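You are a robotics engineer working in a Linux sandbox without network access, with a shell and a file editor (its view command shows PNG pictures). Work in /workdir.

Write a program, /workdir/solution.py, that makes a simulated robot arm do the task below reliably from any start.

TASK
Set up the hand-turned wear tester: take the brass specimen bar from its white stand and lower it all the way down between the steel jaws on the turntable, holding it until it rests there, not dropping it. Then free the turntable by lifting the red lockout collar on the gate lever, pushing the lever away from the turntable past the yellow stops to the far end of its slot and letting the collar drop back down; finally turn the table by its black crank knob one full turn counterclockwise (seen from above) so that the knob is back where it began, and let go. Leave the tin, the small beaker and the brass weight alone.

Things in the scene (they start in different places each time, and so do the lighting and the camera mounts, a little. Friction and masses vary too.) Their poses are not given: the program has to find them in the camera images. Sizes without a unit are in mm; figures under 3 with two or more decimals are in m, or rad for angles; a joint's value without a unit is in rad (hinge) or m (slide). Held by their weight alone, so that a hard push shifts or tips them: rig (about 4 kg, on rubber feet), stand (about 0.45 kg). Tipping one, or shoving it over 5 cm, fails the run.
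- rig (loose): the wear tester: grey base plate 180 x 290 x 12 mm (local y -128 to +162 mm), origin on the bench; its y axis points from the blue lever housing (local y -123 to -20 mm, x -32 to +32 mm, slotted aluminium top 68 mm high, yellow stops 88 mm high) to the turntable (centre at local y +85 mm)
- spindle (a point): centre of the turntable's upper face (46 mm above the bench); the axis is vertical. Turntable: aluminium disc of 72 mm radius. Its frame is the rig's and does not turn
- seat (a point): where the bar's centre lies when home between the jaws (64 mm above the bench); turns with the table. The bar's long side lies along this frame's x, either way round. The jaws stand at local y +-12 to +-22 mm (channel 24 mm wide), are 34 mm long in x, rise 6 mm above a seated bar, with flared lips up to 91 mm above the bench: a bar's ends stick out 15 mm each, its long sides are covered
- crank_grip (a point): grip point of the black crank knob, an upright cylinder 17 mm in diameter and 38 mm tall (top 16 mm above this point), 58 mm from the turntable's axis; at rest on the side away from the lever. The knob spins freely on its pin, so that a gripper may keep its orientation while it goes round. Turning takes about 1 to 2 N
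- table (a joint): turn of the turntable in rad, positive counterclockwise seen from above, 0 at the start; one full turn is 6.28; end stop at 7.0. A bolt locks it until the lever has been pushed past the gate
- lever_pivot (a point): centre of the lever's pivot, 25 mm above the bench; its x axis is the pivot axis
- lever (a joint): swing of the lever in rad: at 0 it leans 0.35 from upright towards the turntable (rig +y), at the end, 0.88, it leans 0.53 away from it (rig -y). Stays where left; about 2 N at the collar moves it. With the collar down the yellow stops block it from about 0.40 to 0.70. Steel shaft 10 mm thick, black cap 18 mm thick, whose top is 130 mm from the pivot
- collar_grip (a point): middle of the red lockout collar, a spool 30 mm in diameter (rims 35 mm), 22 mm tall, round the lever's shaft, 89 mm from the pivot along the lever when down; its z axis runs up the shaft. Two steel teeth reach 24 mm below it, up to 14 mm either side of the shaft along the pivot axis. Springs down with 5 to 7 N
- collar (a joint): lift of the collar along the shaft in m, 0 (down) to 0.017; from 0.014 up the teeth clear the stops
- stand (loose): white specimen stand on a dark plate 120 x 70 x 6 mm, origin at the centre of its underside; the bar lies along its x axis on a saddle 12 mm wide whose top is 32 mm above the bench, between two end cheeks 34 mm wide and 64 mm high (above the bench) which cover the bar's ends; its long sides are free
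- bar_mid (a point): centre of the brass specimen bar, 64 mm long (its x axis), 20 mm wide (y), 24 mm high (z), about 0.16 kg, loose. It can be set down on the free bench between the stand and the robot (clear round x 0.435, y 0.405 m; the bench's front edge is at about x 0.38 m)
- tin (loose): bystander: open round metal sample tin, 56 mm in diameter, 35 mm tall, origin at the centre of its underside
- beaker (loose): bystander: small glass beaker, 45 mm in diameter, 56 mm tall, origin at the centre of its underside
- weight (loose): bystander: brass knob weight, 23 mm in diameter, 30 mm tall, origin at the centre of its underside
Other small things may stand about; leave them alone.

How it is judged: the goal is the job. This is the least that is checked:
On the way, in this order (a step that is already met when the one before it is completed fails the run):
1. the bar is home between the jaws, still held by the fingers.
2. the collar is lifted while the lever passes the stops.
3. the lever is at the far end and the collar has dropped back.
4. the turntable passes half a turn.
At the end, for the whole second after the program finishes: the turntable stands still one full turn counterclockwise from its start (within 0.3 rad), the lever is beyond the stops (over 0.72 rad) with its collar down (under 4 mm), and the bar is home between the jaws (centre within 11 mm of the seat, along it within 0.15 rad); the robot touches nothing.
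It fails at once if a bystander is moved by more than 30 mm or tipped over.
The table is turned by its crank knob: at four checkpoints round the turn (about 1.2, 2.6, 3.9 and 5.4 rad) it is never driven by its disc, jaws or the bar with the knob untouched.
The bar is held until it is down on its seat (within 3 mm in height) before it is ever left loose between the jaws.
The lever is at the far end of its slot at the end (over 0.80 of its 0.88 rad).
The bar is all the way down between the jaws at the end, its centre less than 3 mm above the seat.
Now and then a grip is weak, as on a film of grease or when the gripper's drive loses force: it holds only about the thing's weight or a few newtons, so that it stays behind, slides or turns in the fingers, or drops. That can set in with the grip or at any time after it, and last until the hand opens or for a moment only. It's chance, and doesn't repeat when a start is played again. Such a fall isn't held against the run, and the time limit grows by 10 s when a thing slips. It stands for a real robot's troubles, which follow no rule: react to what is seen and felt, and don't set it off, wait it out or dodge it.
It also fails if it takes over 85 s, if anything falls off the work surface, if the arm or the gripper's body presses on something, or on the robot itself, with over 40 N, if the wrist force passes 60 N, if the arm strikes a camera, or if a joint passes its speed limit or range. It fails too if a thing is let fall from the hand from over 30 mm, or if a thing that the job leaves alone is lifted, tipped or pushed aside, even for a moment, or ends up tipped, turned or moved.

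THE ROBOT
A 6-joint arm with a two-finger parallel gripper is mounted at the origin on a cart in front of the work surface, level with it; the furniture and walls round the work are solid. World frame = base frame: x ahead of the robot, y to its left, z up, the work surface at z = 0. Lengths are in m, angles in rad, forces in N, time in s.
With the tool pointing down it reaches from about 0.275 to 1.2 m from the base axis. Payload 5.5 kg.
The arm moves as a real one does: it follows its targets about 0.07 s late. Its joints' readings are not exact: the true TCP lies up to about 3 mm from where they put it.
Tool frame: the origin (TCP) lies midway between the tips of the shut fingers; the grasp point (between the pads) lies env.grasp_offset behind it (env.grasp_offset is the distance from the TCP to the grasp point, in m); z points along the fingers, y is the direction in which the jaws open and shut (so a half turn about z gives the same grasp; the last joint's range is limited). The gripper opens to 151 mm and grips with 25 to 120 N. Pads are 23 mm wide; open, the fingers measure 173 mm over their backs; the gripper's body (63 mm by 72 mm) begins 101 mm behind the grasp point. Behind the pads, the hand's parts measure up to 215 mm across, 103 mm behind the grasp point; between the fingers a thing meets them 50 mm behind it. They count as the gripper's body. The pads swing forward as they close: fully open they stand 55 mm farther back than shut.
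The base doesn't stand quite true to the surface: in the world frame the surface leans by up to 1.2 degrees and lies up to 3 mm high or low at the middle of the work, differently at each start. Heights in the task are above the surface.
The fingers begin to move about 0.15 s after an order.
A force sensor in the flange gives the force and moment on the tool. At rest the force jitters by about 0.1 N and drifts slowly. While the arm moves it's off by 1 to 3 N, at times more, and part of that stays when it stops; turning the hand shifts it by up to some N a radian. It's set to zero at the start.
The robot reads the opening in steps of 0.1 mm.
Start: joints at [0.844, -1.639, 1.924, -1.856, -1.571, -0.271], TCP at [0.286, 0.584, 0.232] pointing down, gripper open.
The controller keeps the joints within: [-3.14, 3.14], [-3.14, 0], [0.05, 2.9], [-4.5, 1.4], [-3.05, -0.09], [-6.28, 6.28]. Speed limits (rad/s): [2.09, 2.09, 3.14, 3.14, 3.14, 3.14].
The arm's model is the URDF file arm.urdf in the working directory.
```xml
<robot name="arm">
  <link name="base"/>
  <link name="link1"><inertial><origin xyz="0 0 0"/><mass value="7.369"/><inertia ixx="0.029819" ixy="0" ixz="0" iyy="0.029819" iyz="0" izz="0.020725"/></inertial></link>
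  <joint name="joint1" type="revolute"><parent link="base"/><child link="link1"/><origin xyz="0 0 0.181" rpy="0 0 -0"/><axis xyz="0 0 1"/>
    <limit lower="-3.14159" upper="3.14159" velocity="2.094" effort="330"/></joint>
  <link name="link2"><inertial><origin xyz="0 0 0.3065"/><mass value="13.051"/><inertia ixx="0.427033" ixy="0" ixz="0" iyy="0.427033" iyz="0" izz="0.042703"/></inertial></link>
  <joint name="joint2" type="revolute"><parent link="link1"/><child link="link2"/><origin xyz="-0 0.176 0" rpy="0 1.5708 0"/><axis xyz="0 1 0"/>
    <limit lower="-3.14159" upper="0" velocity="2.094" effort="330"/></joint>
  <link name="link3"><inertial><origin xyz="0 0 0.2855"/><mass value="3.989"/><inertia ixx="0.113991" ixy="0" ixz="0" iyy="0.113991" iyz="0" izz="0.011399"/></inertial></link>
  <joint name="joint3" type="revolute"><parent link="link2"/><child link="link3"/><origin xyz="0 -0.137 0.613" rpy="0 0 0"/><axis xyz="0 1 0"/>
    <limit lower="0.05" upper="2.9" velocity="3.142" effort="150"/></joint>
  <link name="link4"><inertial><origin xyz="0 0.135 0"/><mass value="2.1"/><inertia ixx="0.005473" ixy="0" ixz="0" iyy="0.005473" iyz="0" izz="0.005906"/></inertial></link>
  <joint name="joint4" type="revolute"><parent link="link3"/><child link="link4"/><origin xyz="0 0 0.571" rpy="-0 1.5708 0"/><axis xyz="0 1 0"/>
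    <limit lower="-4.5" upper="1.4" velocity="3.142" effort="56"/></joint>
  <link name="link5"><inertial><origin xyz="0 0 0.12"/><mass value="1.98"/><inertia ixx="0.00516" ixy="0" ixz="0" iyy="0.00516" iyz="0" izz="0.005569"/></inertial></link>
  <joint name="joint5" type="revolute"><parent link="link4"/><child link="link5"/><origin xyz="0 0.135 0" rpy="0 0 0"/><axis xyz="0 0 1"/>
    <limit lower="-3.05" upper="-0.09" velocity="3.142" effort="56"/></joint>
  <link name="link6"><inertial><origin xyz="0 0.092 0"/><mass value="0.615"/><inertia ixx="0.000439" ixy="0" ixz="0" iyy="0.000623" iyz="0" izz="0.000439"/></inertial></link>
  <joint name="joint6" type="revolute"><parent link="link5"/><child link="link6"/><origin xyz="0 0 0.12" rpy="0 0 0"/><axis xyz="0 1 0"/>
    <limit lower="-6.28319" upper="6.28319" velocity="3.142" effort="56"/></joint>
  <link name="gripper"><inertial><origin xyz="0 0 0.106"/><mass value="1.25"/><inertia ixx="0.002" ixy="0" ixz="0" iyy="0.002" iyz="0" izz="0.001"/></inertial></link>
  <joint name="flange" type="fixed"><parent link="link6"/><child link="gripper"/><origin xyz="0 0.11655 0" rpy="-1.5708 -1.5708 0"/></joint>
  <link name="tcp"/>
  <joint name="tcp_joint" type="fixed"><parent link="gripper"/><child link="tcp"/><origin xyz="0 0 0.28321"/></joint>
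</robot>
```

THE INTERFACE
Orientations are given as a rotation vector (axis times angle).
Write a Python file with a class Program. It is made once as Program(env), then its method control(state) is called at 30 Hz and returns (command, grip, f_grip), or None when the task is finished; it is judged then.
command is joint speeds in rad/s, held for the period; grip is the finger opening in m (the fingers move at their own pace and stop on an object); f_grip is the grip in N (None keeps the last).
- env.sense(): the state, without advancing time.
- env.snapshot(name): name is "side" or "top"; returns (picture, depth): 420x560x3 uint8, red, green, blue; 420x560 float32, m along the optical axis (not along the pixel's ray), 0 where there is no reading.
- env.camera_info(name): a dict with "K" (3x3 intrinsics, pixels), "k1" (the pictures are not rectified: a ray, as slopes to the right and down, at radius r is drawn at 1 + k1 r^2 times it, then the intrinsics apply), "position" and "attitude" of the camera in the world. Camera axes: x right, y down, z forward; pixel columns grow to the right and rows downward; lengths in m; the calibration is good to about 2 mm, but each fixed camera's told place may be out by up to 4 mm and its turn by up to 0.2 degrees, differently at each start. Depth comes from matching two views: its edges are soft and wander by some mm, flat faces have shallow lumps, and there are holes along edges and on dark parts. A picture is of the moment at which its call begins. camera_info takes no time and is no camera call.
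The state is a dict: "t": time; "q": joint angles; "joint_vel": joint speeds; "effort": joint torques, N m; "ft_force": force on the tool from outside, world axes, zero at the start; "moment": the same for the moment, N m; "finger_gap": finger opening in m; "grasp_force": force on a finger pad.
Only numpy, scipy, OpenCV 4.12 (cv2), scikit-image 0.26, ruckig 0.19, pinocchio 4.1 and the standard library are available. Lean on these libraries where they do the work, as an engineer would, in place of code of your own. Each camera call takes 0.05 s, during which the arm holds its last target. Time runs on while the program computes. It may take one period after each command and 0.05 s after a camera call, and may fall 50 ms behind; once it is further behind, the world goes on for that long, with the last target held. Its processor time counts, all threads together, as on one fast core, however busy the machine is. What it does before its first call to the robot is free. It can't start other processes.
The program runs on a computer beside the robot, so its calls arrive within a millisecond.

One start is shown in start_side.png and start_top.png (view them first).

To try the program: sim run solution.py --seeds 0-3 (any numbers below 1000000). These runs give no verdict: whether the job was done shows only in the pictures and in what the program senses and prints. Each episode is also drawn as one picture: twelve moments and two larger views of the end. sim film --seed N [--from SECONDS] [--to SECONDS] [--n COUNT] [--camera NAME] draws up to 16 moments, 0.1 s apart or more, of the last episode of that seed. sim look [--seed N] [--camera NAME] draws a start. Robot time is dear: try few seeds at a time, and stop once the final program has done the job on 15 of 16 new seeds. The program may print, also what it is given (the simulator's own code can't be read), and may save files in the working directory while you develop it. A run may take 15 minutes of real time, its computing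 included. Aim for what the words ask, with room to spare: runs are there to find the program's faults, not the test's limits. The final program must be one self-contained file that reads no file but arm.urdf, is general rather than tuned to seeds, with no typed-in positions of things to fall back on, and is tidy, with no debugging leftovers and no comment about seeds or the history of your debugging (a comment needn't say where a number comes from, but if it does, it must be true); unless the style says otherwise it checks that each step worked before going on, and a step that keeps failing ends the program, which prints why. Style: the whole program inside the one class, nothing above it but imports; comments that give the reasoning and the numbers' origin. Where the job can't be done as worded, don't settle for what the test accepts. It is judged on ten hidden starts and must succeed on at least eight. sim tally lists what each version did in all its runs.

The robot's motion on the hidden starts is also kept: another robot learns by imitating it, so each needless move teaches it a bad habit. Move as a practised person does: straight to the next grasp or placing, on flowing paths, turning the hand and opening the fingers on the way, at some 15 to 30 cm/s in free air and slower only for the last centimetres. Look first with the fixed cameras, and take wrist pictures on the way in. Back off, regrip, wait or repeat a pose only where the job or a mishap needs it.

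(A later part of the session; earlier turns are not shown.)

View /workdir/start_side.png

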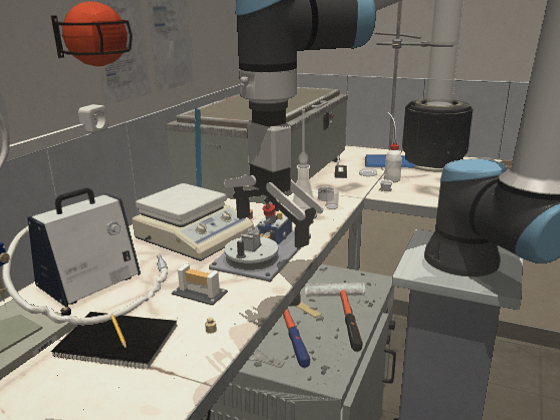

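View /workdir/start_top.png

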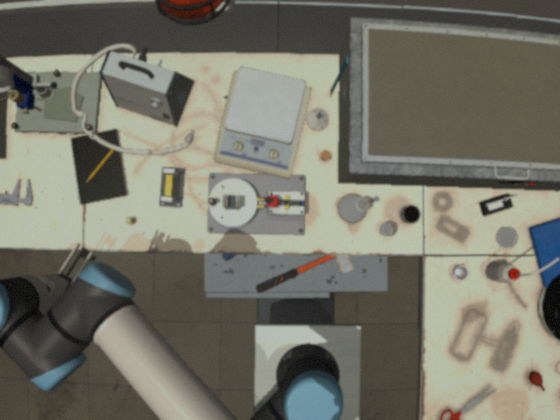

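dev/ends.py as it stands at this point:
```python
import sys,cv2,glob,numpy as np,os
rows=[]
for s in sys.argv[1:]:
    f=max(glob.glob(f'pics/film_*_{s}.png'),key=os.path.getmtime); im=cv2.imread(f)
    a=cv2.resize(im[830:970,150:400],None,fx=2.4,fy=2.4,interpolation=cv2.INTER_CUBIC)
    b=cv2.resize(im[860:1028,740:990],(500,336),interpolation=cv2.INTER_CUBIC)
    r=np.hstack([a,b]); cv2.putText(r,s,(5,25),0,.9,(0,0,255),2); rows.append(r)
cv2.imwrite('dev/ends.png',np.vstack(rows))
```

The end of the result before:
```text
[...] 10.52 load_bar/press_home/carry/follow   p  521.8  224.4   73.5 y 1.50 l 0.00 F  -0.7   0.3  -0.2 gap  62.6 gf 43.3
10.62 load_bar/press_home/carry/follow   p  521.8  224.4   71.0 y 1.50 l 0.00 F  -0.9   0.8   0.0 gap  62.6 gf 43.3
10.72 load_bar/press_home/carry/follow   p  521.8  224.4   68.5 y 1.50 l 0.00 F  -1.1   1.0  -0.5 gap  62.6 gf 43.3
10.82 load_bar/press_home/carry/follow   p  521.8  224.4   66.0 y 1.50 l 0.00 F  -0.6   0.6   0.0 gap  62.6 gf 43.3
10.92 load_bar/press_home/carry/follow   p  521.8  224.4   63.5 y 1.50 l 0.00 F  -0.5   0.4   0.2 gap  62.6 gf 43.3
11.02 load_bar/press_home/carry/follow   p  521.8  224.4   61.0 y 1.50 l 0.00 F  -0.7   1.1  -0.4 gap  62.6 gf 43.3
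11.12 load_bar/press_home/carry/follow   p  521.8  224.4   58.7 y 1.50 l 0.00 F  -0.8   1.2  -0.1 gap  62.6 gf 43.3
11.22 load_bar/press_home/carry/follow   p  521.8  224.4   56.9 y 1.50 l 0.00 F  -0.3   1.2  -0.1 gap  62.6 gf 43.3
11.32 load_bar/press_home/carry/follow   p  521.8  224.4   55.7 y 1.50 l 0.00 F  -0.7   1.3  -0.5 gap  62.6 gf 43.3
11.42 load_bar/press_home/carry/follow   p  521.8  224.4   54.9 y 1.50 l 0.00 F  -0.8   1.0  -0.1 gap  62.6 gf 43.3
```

```bash
cd /workdir && sim run solution.py --seeds 210-213 | grep -v drawn; python3 dev/ends.py 210 211 212 213
```

View /workdir/dev/ends.png

```text
seed 210: ran (27.0 s, 0.18 s of it while the program computed)
  peaks (forces smoothed over 0.04 s; joint_speed as a share of its limit): {'wrist_N': 14.31, 'joint_speed': 0.63}
  printed:
    Done in 25.7 s.
seed 211: ran (28.72 s, 0.17 s of it while the program computed)
  peaks (forces smoothed over 0.04 s; joint_speed as a share of its limit): {'wrist_N': 17.45, 'joint_speed': 0.63}
  printed:
    3.7 s, loading the bar: the grip went weak.
    Done in 27.4 s.
seed 212: ran (29.0 s, 0.18 s of it while the program computed)
  peaks (forces smoothed over 0.04 s; joint_speed as a share of its limit): {'wrist_N': 24.43, 'joint_speed': 0.63}
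  printed:
    The bar is not seen clearly in the grip; relying on the lips to guide it.
    Done in 27.7 s.
seed 213: ran (26.62 s, 0.17 s of it while the program computed)
  peaks (forces smoothed over 0.04 s; joint_speed as a share of its limit): {'wrist_N': 23.24, 'joint_speed': 0.63}
  printed:
    Done in 25.3 s.
4 run
```

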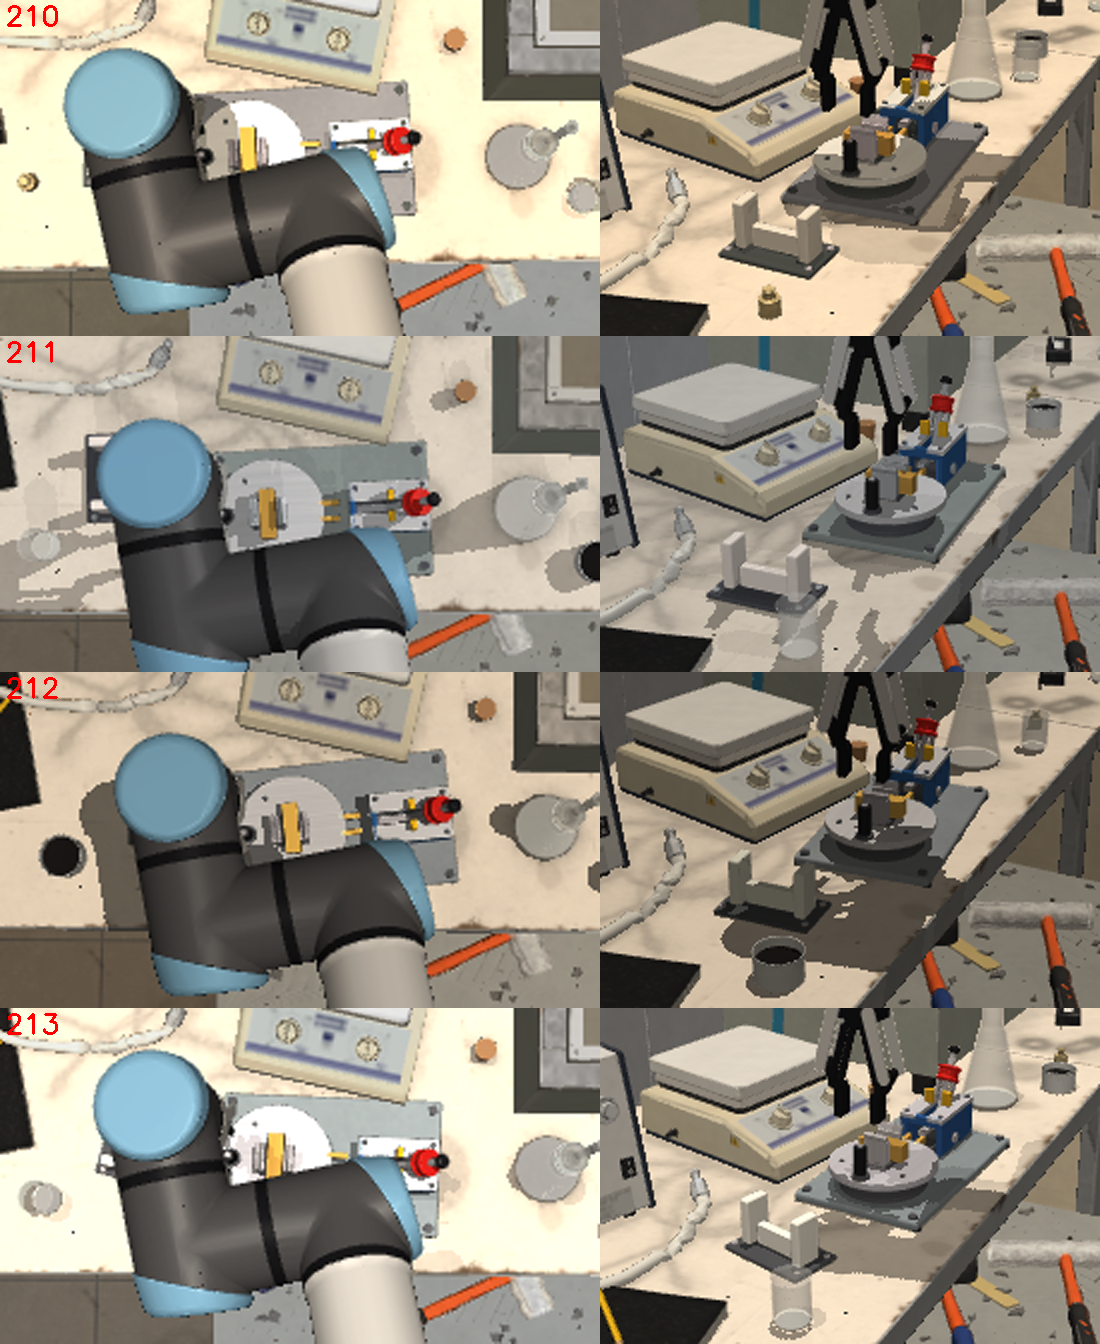

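```bash
cd /workdir && sim run solution.py --seeds 214-217 | grep -v drawn; python3 dev/ends.py 214 215 216 217
```

View /workdir/dev/ends.png

```text
seed 214: ran (27.19 s, 0.17 s of it while the program computed)
  peaks (forces smoothed over 0.04 s; joint_speed as a share of its limit): {'wrist_N': 16.44, 'joint_speed': 0.63}
  printed:
    Done in 25.9 s.
seed 215: ran (27.35 s, 0.2 s of it while the program computed)
  peaks (forces smoothed over 0.04 s; joint_speed as a share of its limit): {'wrist_N': 15.58, 'joint_speed': 0.63}
  printed:
    Done in 26.1 s.
seed 216: ran (26.79 s, 0.17 s of it while the program computed)
  peaks (forces smoothed over 0.04 s; joint_speed as a share of its limit): {'wrist_N': 14.54, 'joint_speed': 0.63}
  printed:
    Done in 25.5 s.
seed 217: ran (27.16 s, 0.17 s of it while the program computed)
  peaks (forces smoothed over 0.04 s; joint_speed as a share of its limit): {'wrist_N': 13.57, 'joint_speed': 0.63}
  printed:
    Done in 25.9 s.
4 run
```

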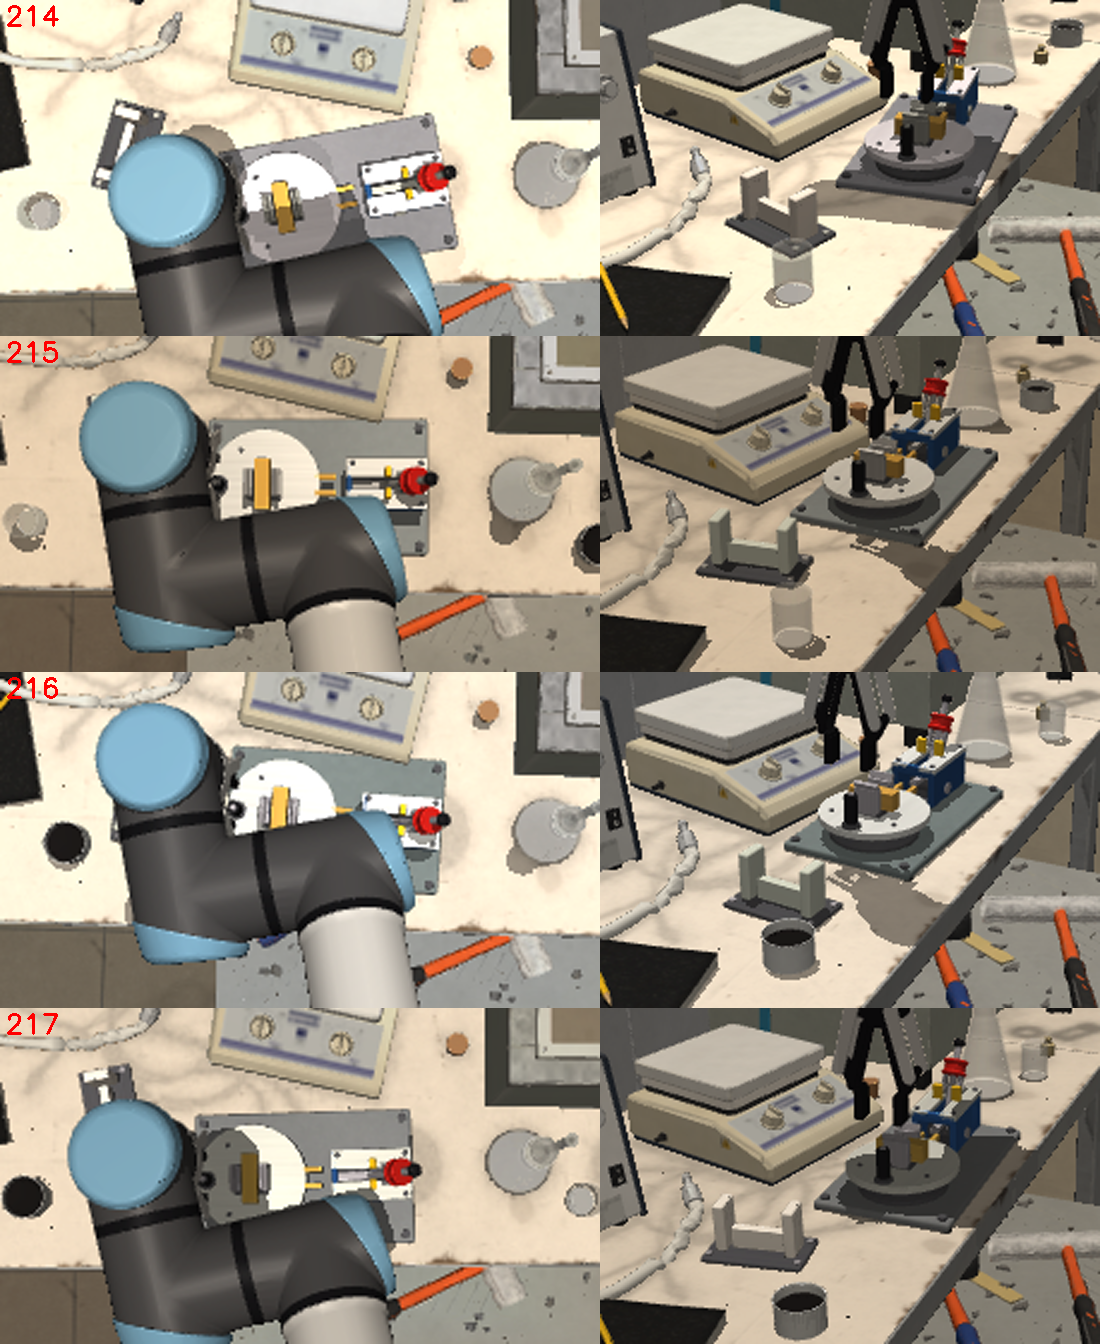

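```bash
cd /workdir && sim run solution.py --seeds 218-221 | grep -v drawn; python3 dev/ends.py 218 219 220 221
```

View /workdir/dev/ends.png

```text
seed 218: ran (27.29 s, 0.17 s of it while the program computed)
  peaks (forces smoothed over 0.04 s; joint_speed as a share of its limit): {'wrist_N': 17.99, 'joint_speed': 0.63}
  printed:
    Done in 26.0 s.
seed 219: ran (27.42 s, 0.17 s of it while the program computed)
  peaks (forces smoothed over 0.04 s; joint_speed as a share of its limit): {'wrist_N': 13.99, 'joint_speed': 0.63}
  printed:
    Done in 26.1 s.
seed 220: ran (27.06 s, 0.17 s of it while the program computed)
  peaks (forces smoothed over 0.04 s; joint_speed as a share of its limit): {'wrist_N': 16.87, 'joint_speed': 0.63}
  printed:
    The bar is not seen clearly in the grip; relying on the lips to guide it.
    Done in 25.8 s.
seed 221: ran (27.12 s, 0.17 s of it while the program computed)
  peaks (forces smoothed over 0.04 s; joint_speed as a share of its limit): {'wrist_N': 15.85, 'joint_speed': 0.63}
  printed:
    Done in 25.8 s.
4 run
```

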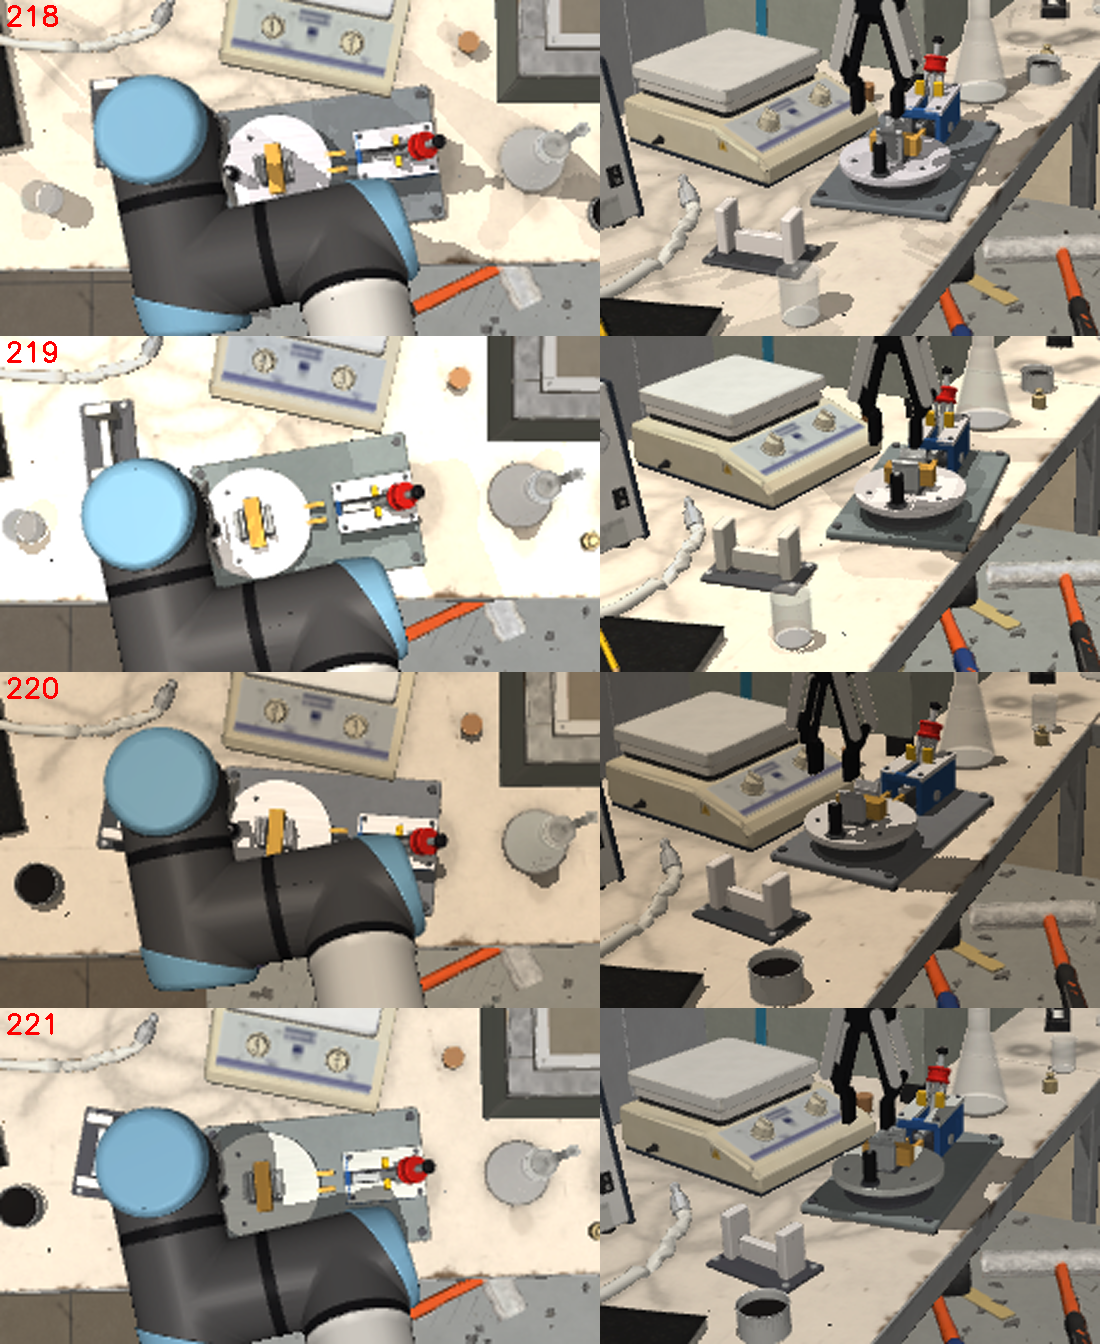

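```bash
cd /workdir && sim run solution.py --seeds 222-225 | grep -v drawn; python3 dev/ends.py 222 223 224 225; sim tally | tail -9
```

View /workdir/dev/ends.png

```text
seed 222: ran (27.35 s, 0.17 s of it while the program computed)
  peaks (forces smoothed over 0.04 s; joint_speed as a share of its limit): {'wrist_N': 15.34, 'joint_speed': 0.63}
  printed:
    Done in 26.1 s.
seed 223: ran (27.07 s, 0.18 s of it while the program computed)
  peaks (forces smoothed over 0.04 s; joint_speed as a share of its limit): {'wrist_N': 22.37, 'joint_speed': 0.63}
  printed:
    Done in 25.8 s.
seed 224: ran (27.27 s, 0.18 s of it while the program computed)
  peaks (forces smoothed over 0.04 s; joint_speed as a share of its limit): {'wrist_N': 18.68, 'joint_speed': 0.63}
  printed:
    Done in 26.0 s.
seed 225: ran (27.21 s, 0.19 s of it while the program computed)
  peaks (forces smoothed over 0.04 s; joint_speed as a share of its limit): {'wrist_N': 15.04, 'joint_speed': 0.63}
  printed:
    Done in 25.9 s.
4 run
version 15, dev/f_a.py: 1 runs, on seeds 9; peak wrist force 28 N, highest fall 15 mm, largest shift of a thing to be left alone 0 mm
version 16, dev/f_b.py: 1 runs, on seeds 10; peak wrist force 22 N, highest fall 57 mm, largest shift of a thing to be left alone 0 mm
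version 17, dev/f_c.py: 1 runs, on seeds 11; peak wrist force 15 N, highest fall 24 mm, largest shift of a thing to be left alone 0 mm
version 18, dev/cap2.py: 24 runs, on seeds 100-123; peak wrist force 0 N, highest fall 0 mm, largest shift of a thing to be left alone 0 mm
version 19, dev/logged.py: 3 runs, on seeds 108,115-116; peak wrist force 18 N, highest fall 0 mm, largest shift of a thing to be left alone 0 mm
version 20, dev/f_a.py: 1 runs, on seeds 12; peak wrist force 34 N, highest fall 21 mm, largest shift of a thing to be left alone 0 mm
version 21, dev/f_b.py: 1 runs, on seeds 13; peak wrist force 20 N, highest fall 24 mm, largest shift of a thing to be left alone 0 mm
version 22, solution.py: 8 runs, on seeds 200-207; peak wrist force 22 N, highest fall 0 mm, largest shift of a thing to be left alone 0 mm
version 23, solution.py as it stands: 16 runs, on seeds 210-225; peak wrist force 24 N, highest fall 0 mm, largest shift of a thing to be left alone 1 mm
```

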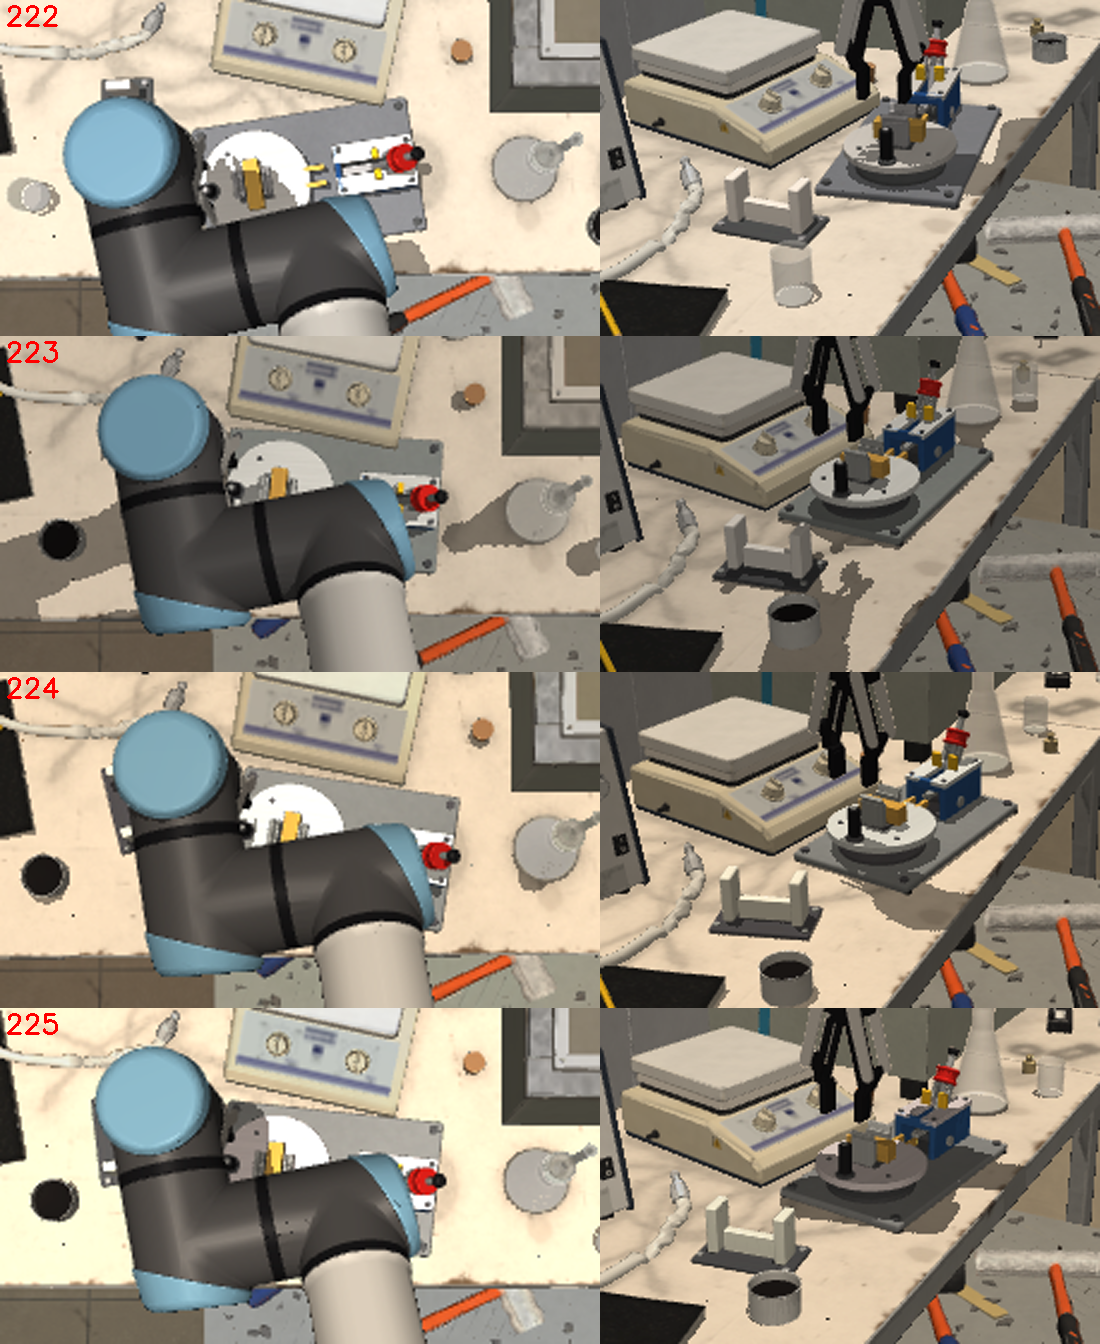

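```bash
cd /workdir && sim film --seed 212 --from 0 --to 28.9 --n 2 --camera top && python3 -c "
import cv2,glob,os
f=max(glob.glob('pics/part_*_212.png'),key=os.path.getmtime);print(cv2.imread(f).shape)"
```

```text
picture: /workdir/pics/part_3_212.png
(450, 1200, 3)
```

```bash
cd /workdir && for s in $(seq 210 225); do sim film --seed $s --from 0 --to 26.5 --n 2 --camera side >/dev/null; done; python3 - <<'EOF'
import cv2,glob,os,numpy as np
t=[]
for s in range(210,226):
    im=cv2.imread(max(glob.glob(f'pics/part_*_{s}.png'),key=os.path.getmtime)).astype(int)
    d=np.clip(abs(im[:,:600]-im[:,600:]).max(2)*4,0,255).astype(np.uint8)[170:370,110:400]
    d=cv2.resize(d,None,fx=1.3,fy=1.3); cv2.putText(d,str(s),(3,18),0,.6,255,2); t.append(d)
cv2.imwrite('dev/diff.png',np.vstack([np.hstack(t[i:i+4]) for i in range(0,16,4)]))
EOF
```

View /workdir/dev/diff.png

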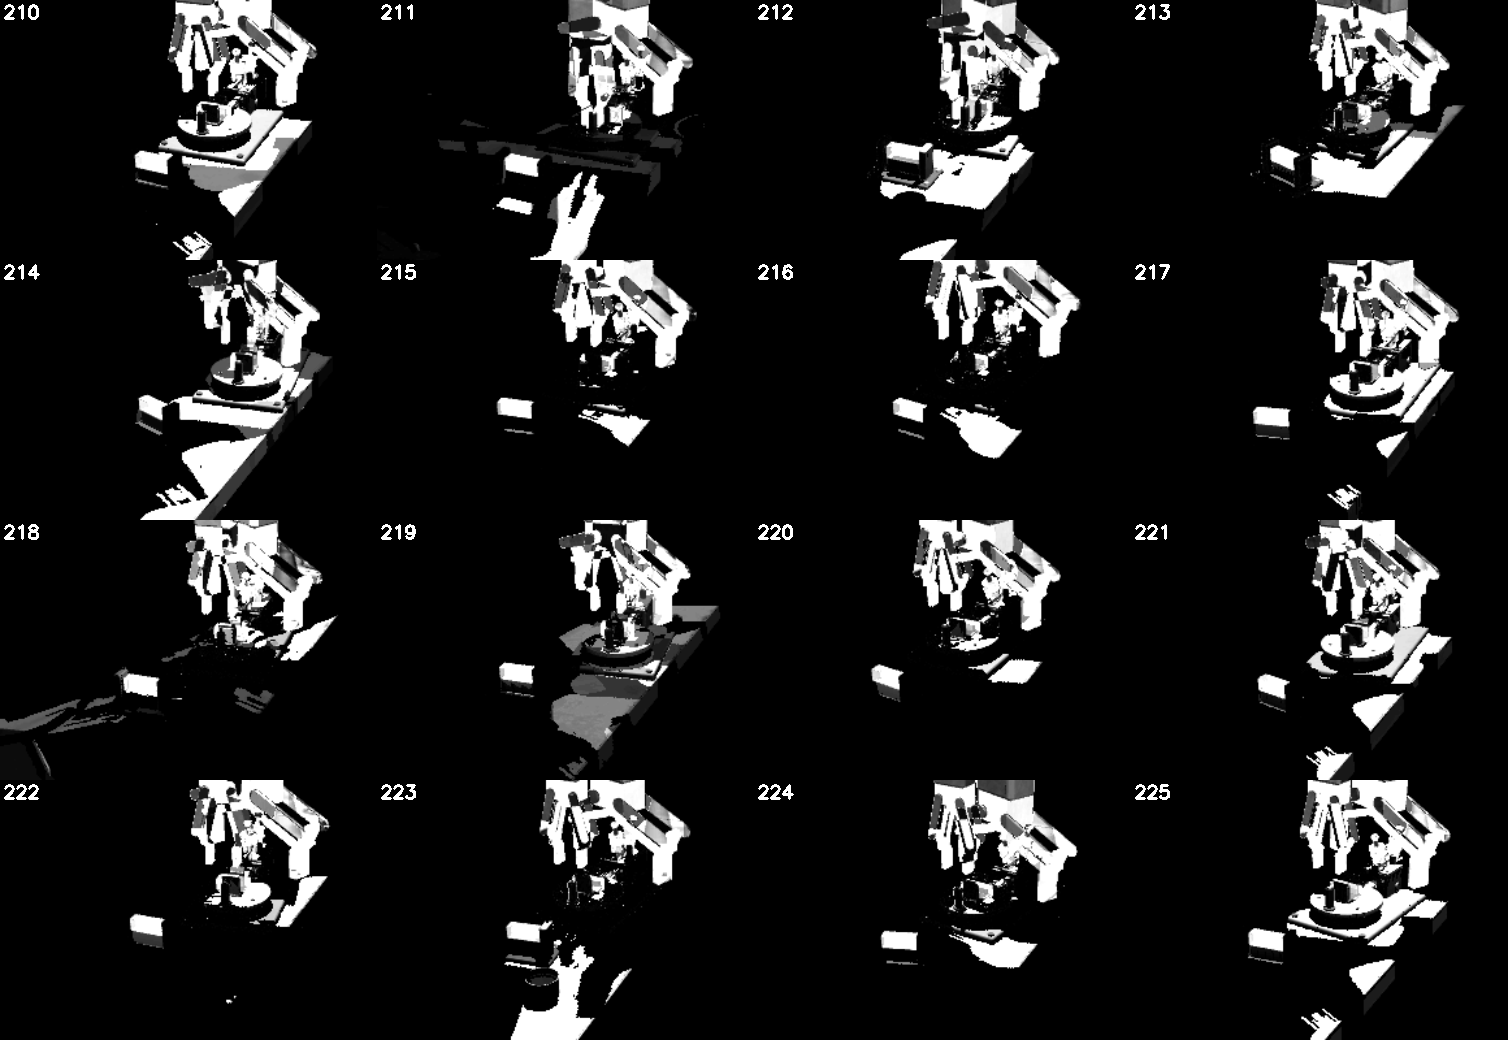

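```bash
cd /workdir && for s in 212 213; do sim film --seed $s --from 2.4 --to 8.4 --n 16 --camera side; done; python3 - <<'EOF'
import cv2,glob,os,numpy as np
rows=[]
for s in (212,213):
    im=cv2.imread(max(glob.glob(f'pics/part_*_{s}.png'),key=os.path.getmtime))
    fr=[im[r*225:(r+1)*225,c*300:(c+1)*300] for r in range(4) for c in range(4)]
    t=[cv2.resize(f[125:175,90:155],None,fx=3,fy=3,interpolation=cv2.INTER_CUBIC) for f in fr]
    for i,x in enumerate(t): cv2.putText(x,f'{s} {2.4+.4*i:.1f}',(2,12),0,.45,(0,0,255),1)
    rows+=[np.hstack(t[:8]),np.hstack(t[8:])]
cv2.imwrite('dev/diff.png',np.vstack(rows))
EOF
```

View /workdir/dev/diff.png

```text
picture: /workdir/pics/part_20_212.png
picture: /workdir/pics/part_21_213.png
```

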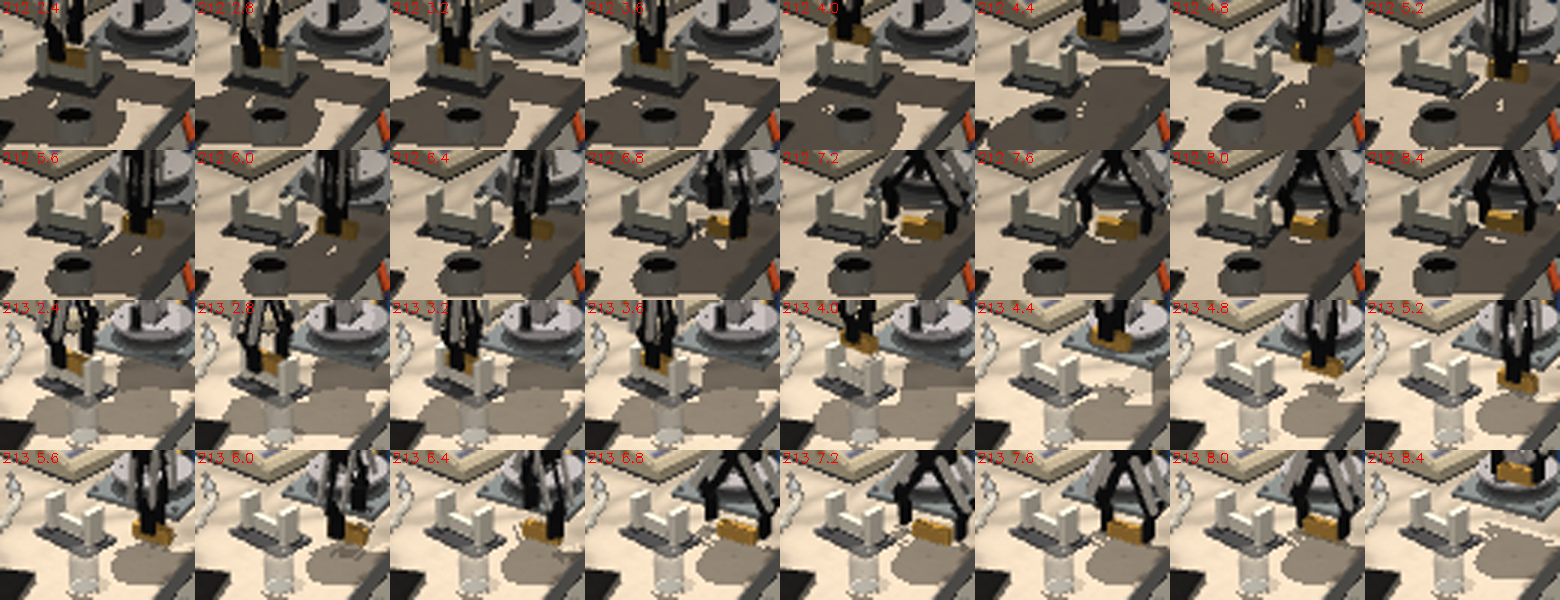

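```bash
cd /workdir && python3 - <<'EOF'
import cv2,glob,os,numpy as np,subprocess
rows=[]
for s in (212,213):
    t=[]
    for a,b in ((0,5.0),(5.0,10.5),(10.5,26.5)):
        subprocess.run(f'sim film --seed {s} --from {a} --to {b} --n 2 --camera side',shell=True,capture_output=True)
        im=cv2.imread(max(glob.glob(f'pics/part_*_{s}.png'),key=os.path.getmtime)).astype(int)
        d=np.clip(abs(im[:,:600]-im[:,600:]).max(2)*6,0,255).astype(np.uint8)[265:335,180:280]
        d=cv2.resize(d,None,fx=4,fy=4,interpolation=0); cv2.putText(d,f'{s} {a}-{b}',(3,18),0,.6,160,2); t.append(d)
    rows.append(np.hstack(t))
cv2.imwrite('dev/diff.png',np.vstack(rows))
EOF
grep -n "print(" solution.py; grep -niE "seed|debug|todo" solution.py; head -9 solution.py
```

View /workdir/dev/diff.png

```text
85:            print(f"Stopped at {state['t']:.1f} s: {failure}.")
97:        print(f"Done in {self.state['t']:.1f} s.")
106:                print(f"{self.state['t']:.1f} s, {name}: {mishap}.")
841:            print("The wrist cap is not seen clearly; going on without it.")
853:            print("The bar is not seen clearly in the grip; relying on the lips to guide it.")
import itertools

import cv2
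import numpy as np
import pinocchio as pin
from scipy import ndimage, special, stats
from scipy.optimize import least_squares, nnls
from scipy.spatial.transform import Rotation
```

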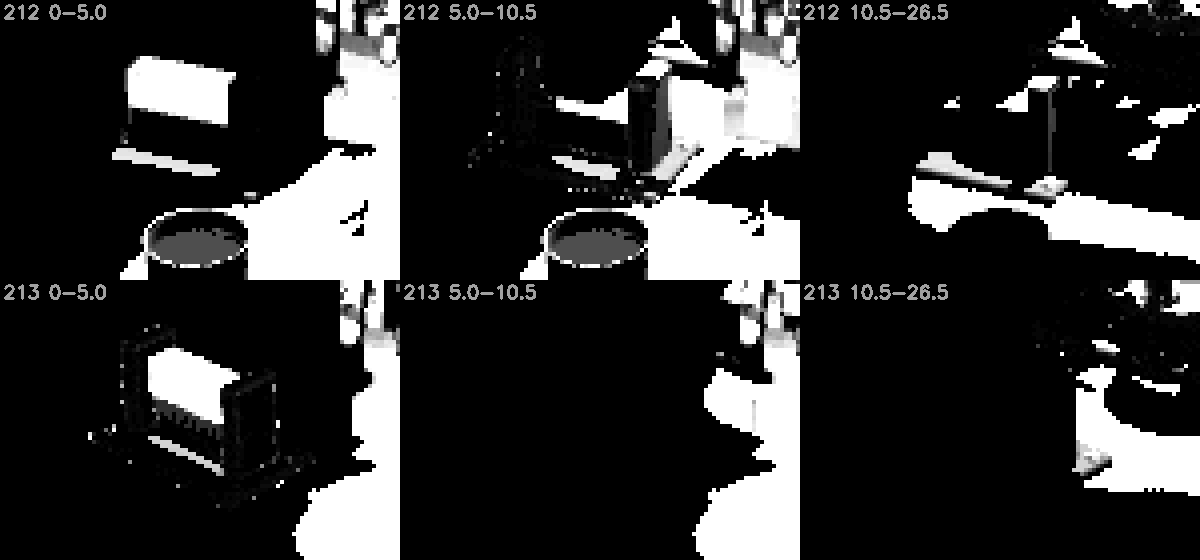

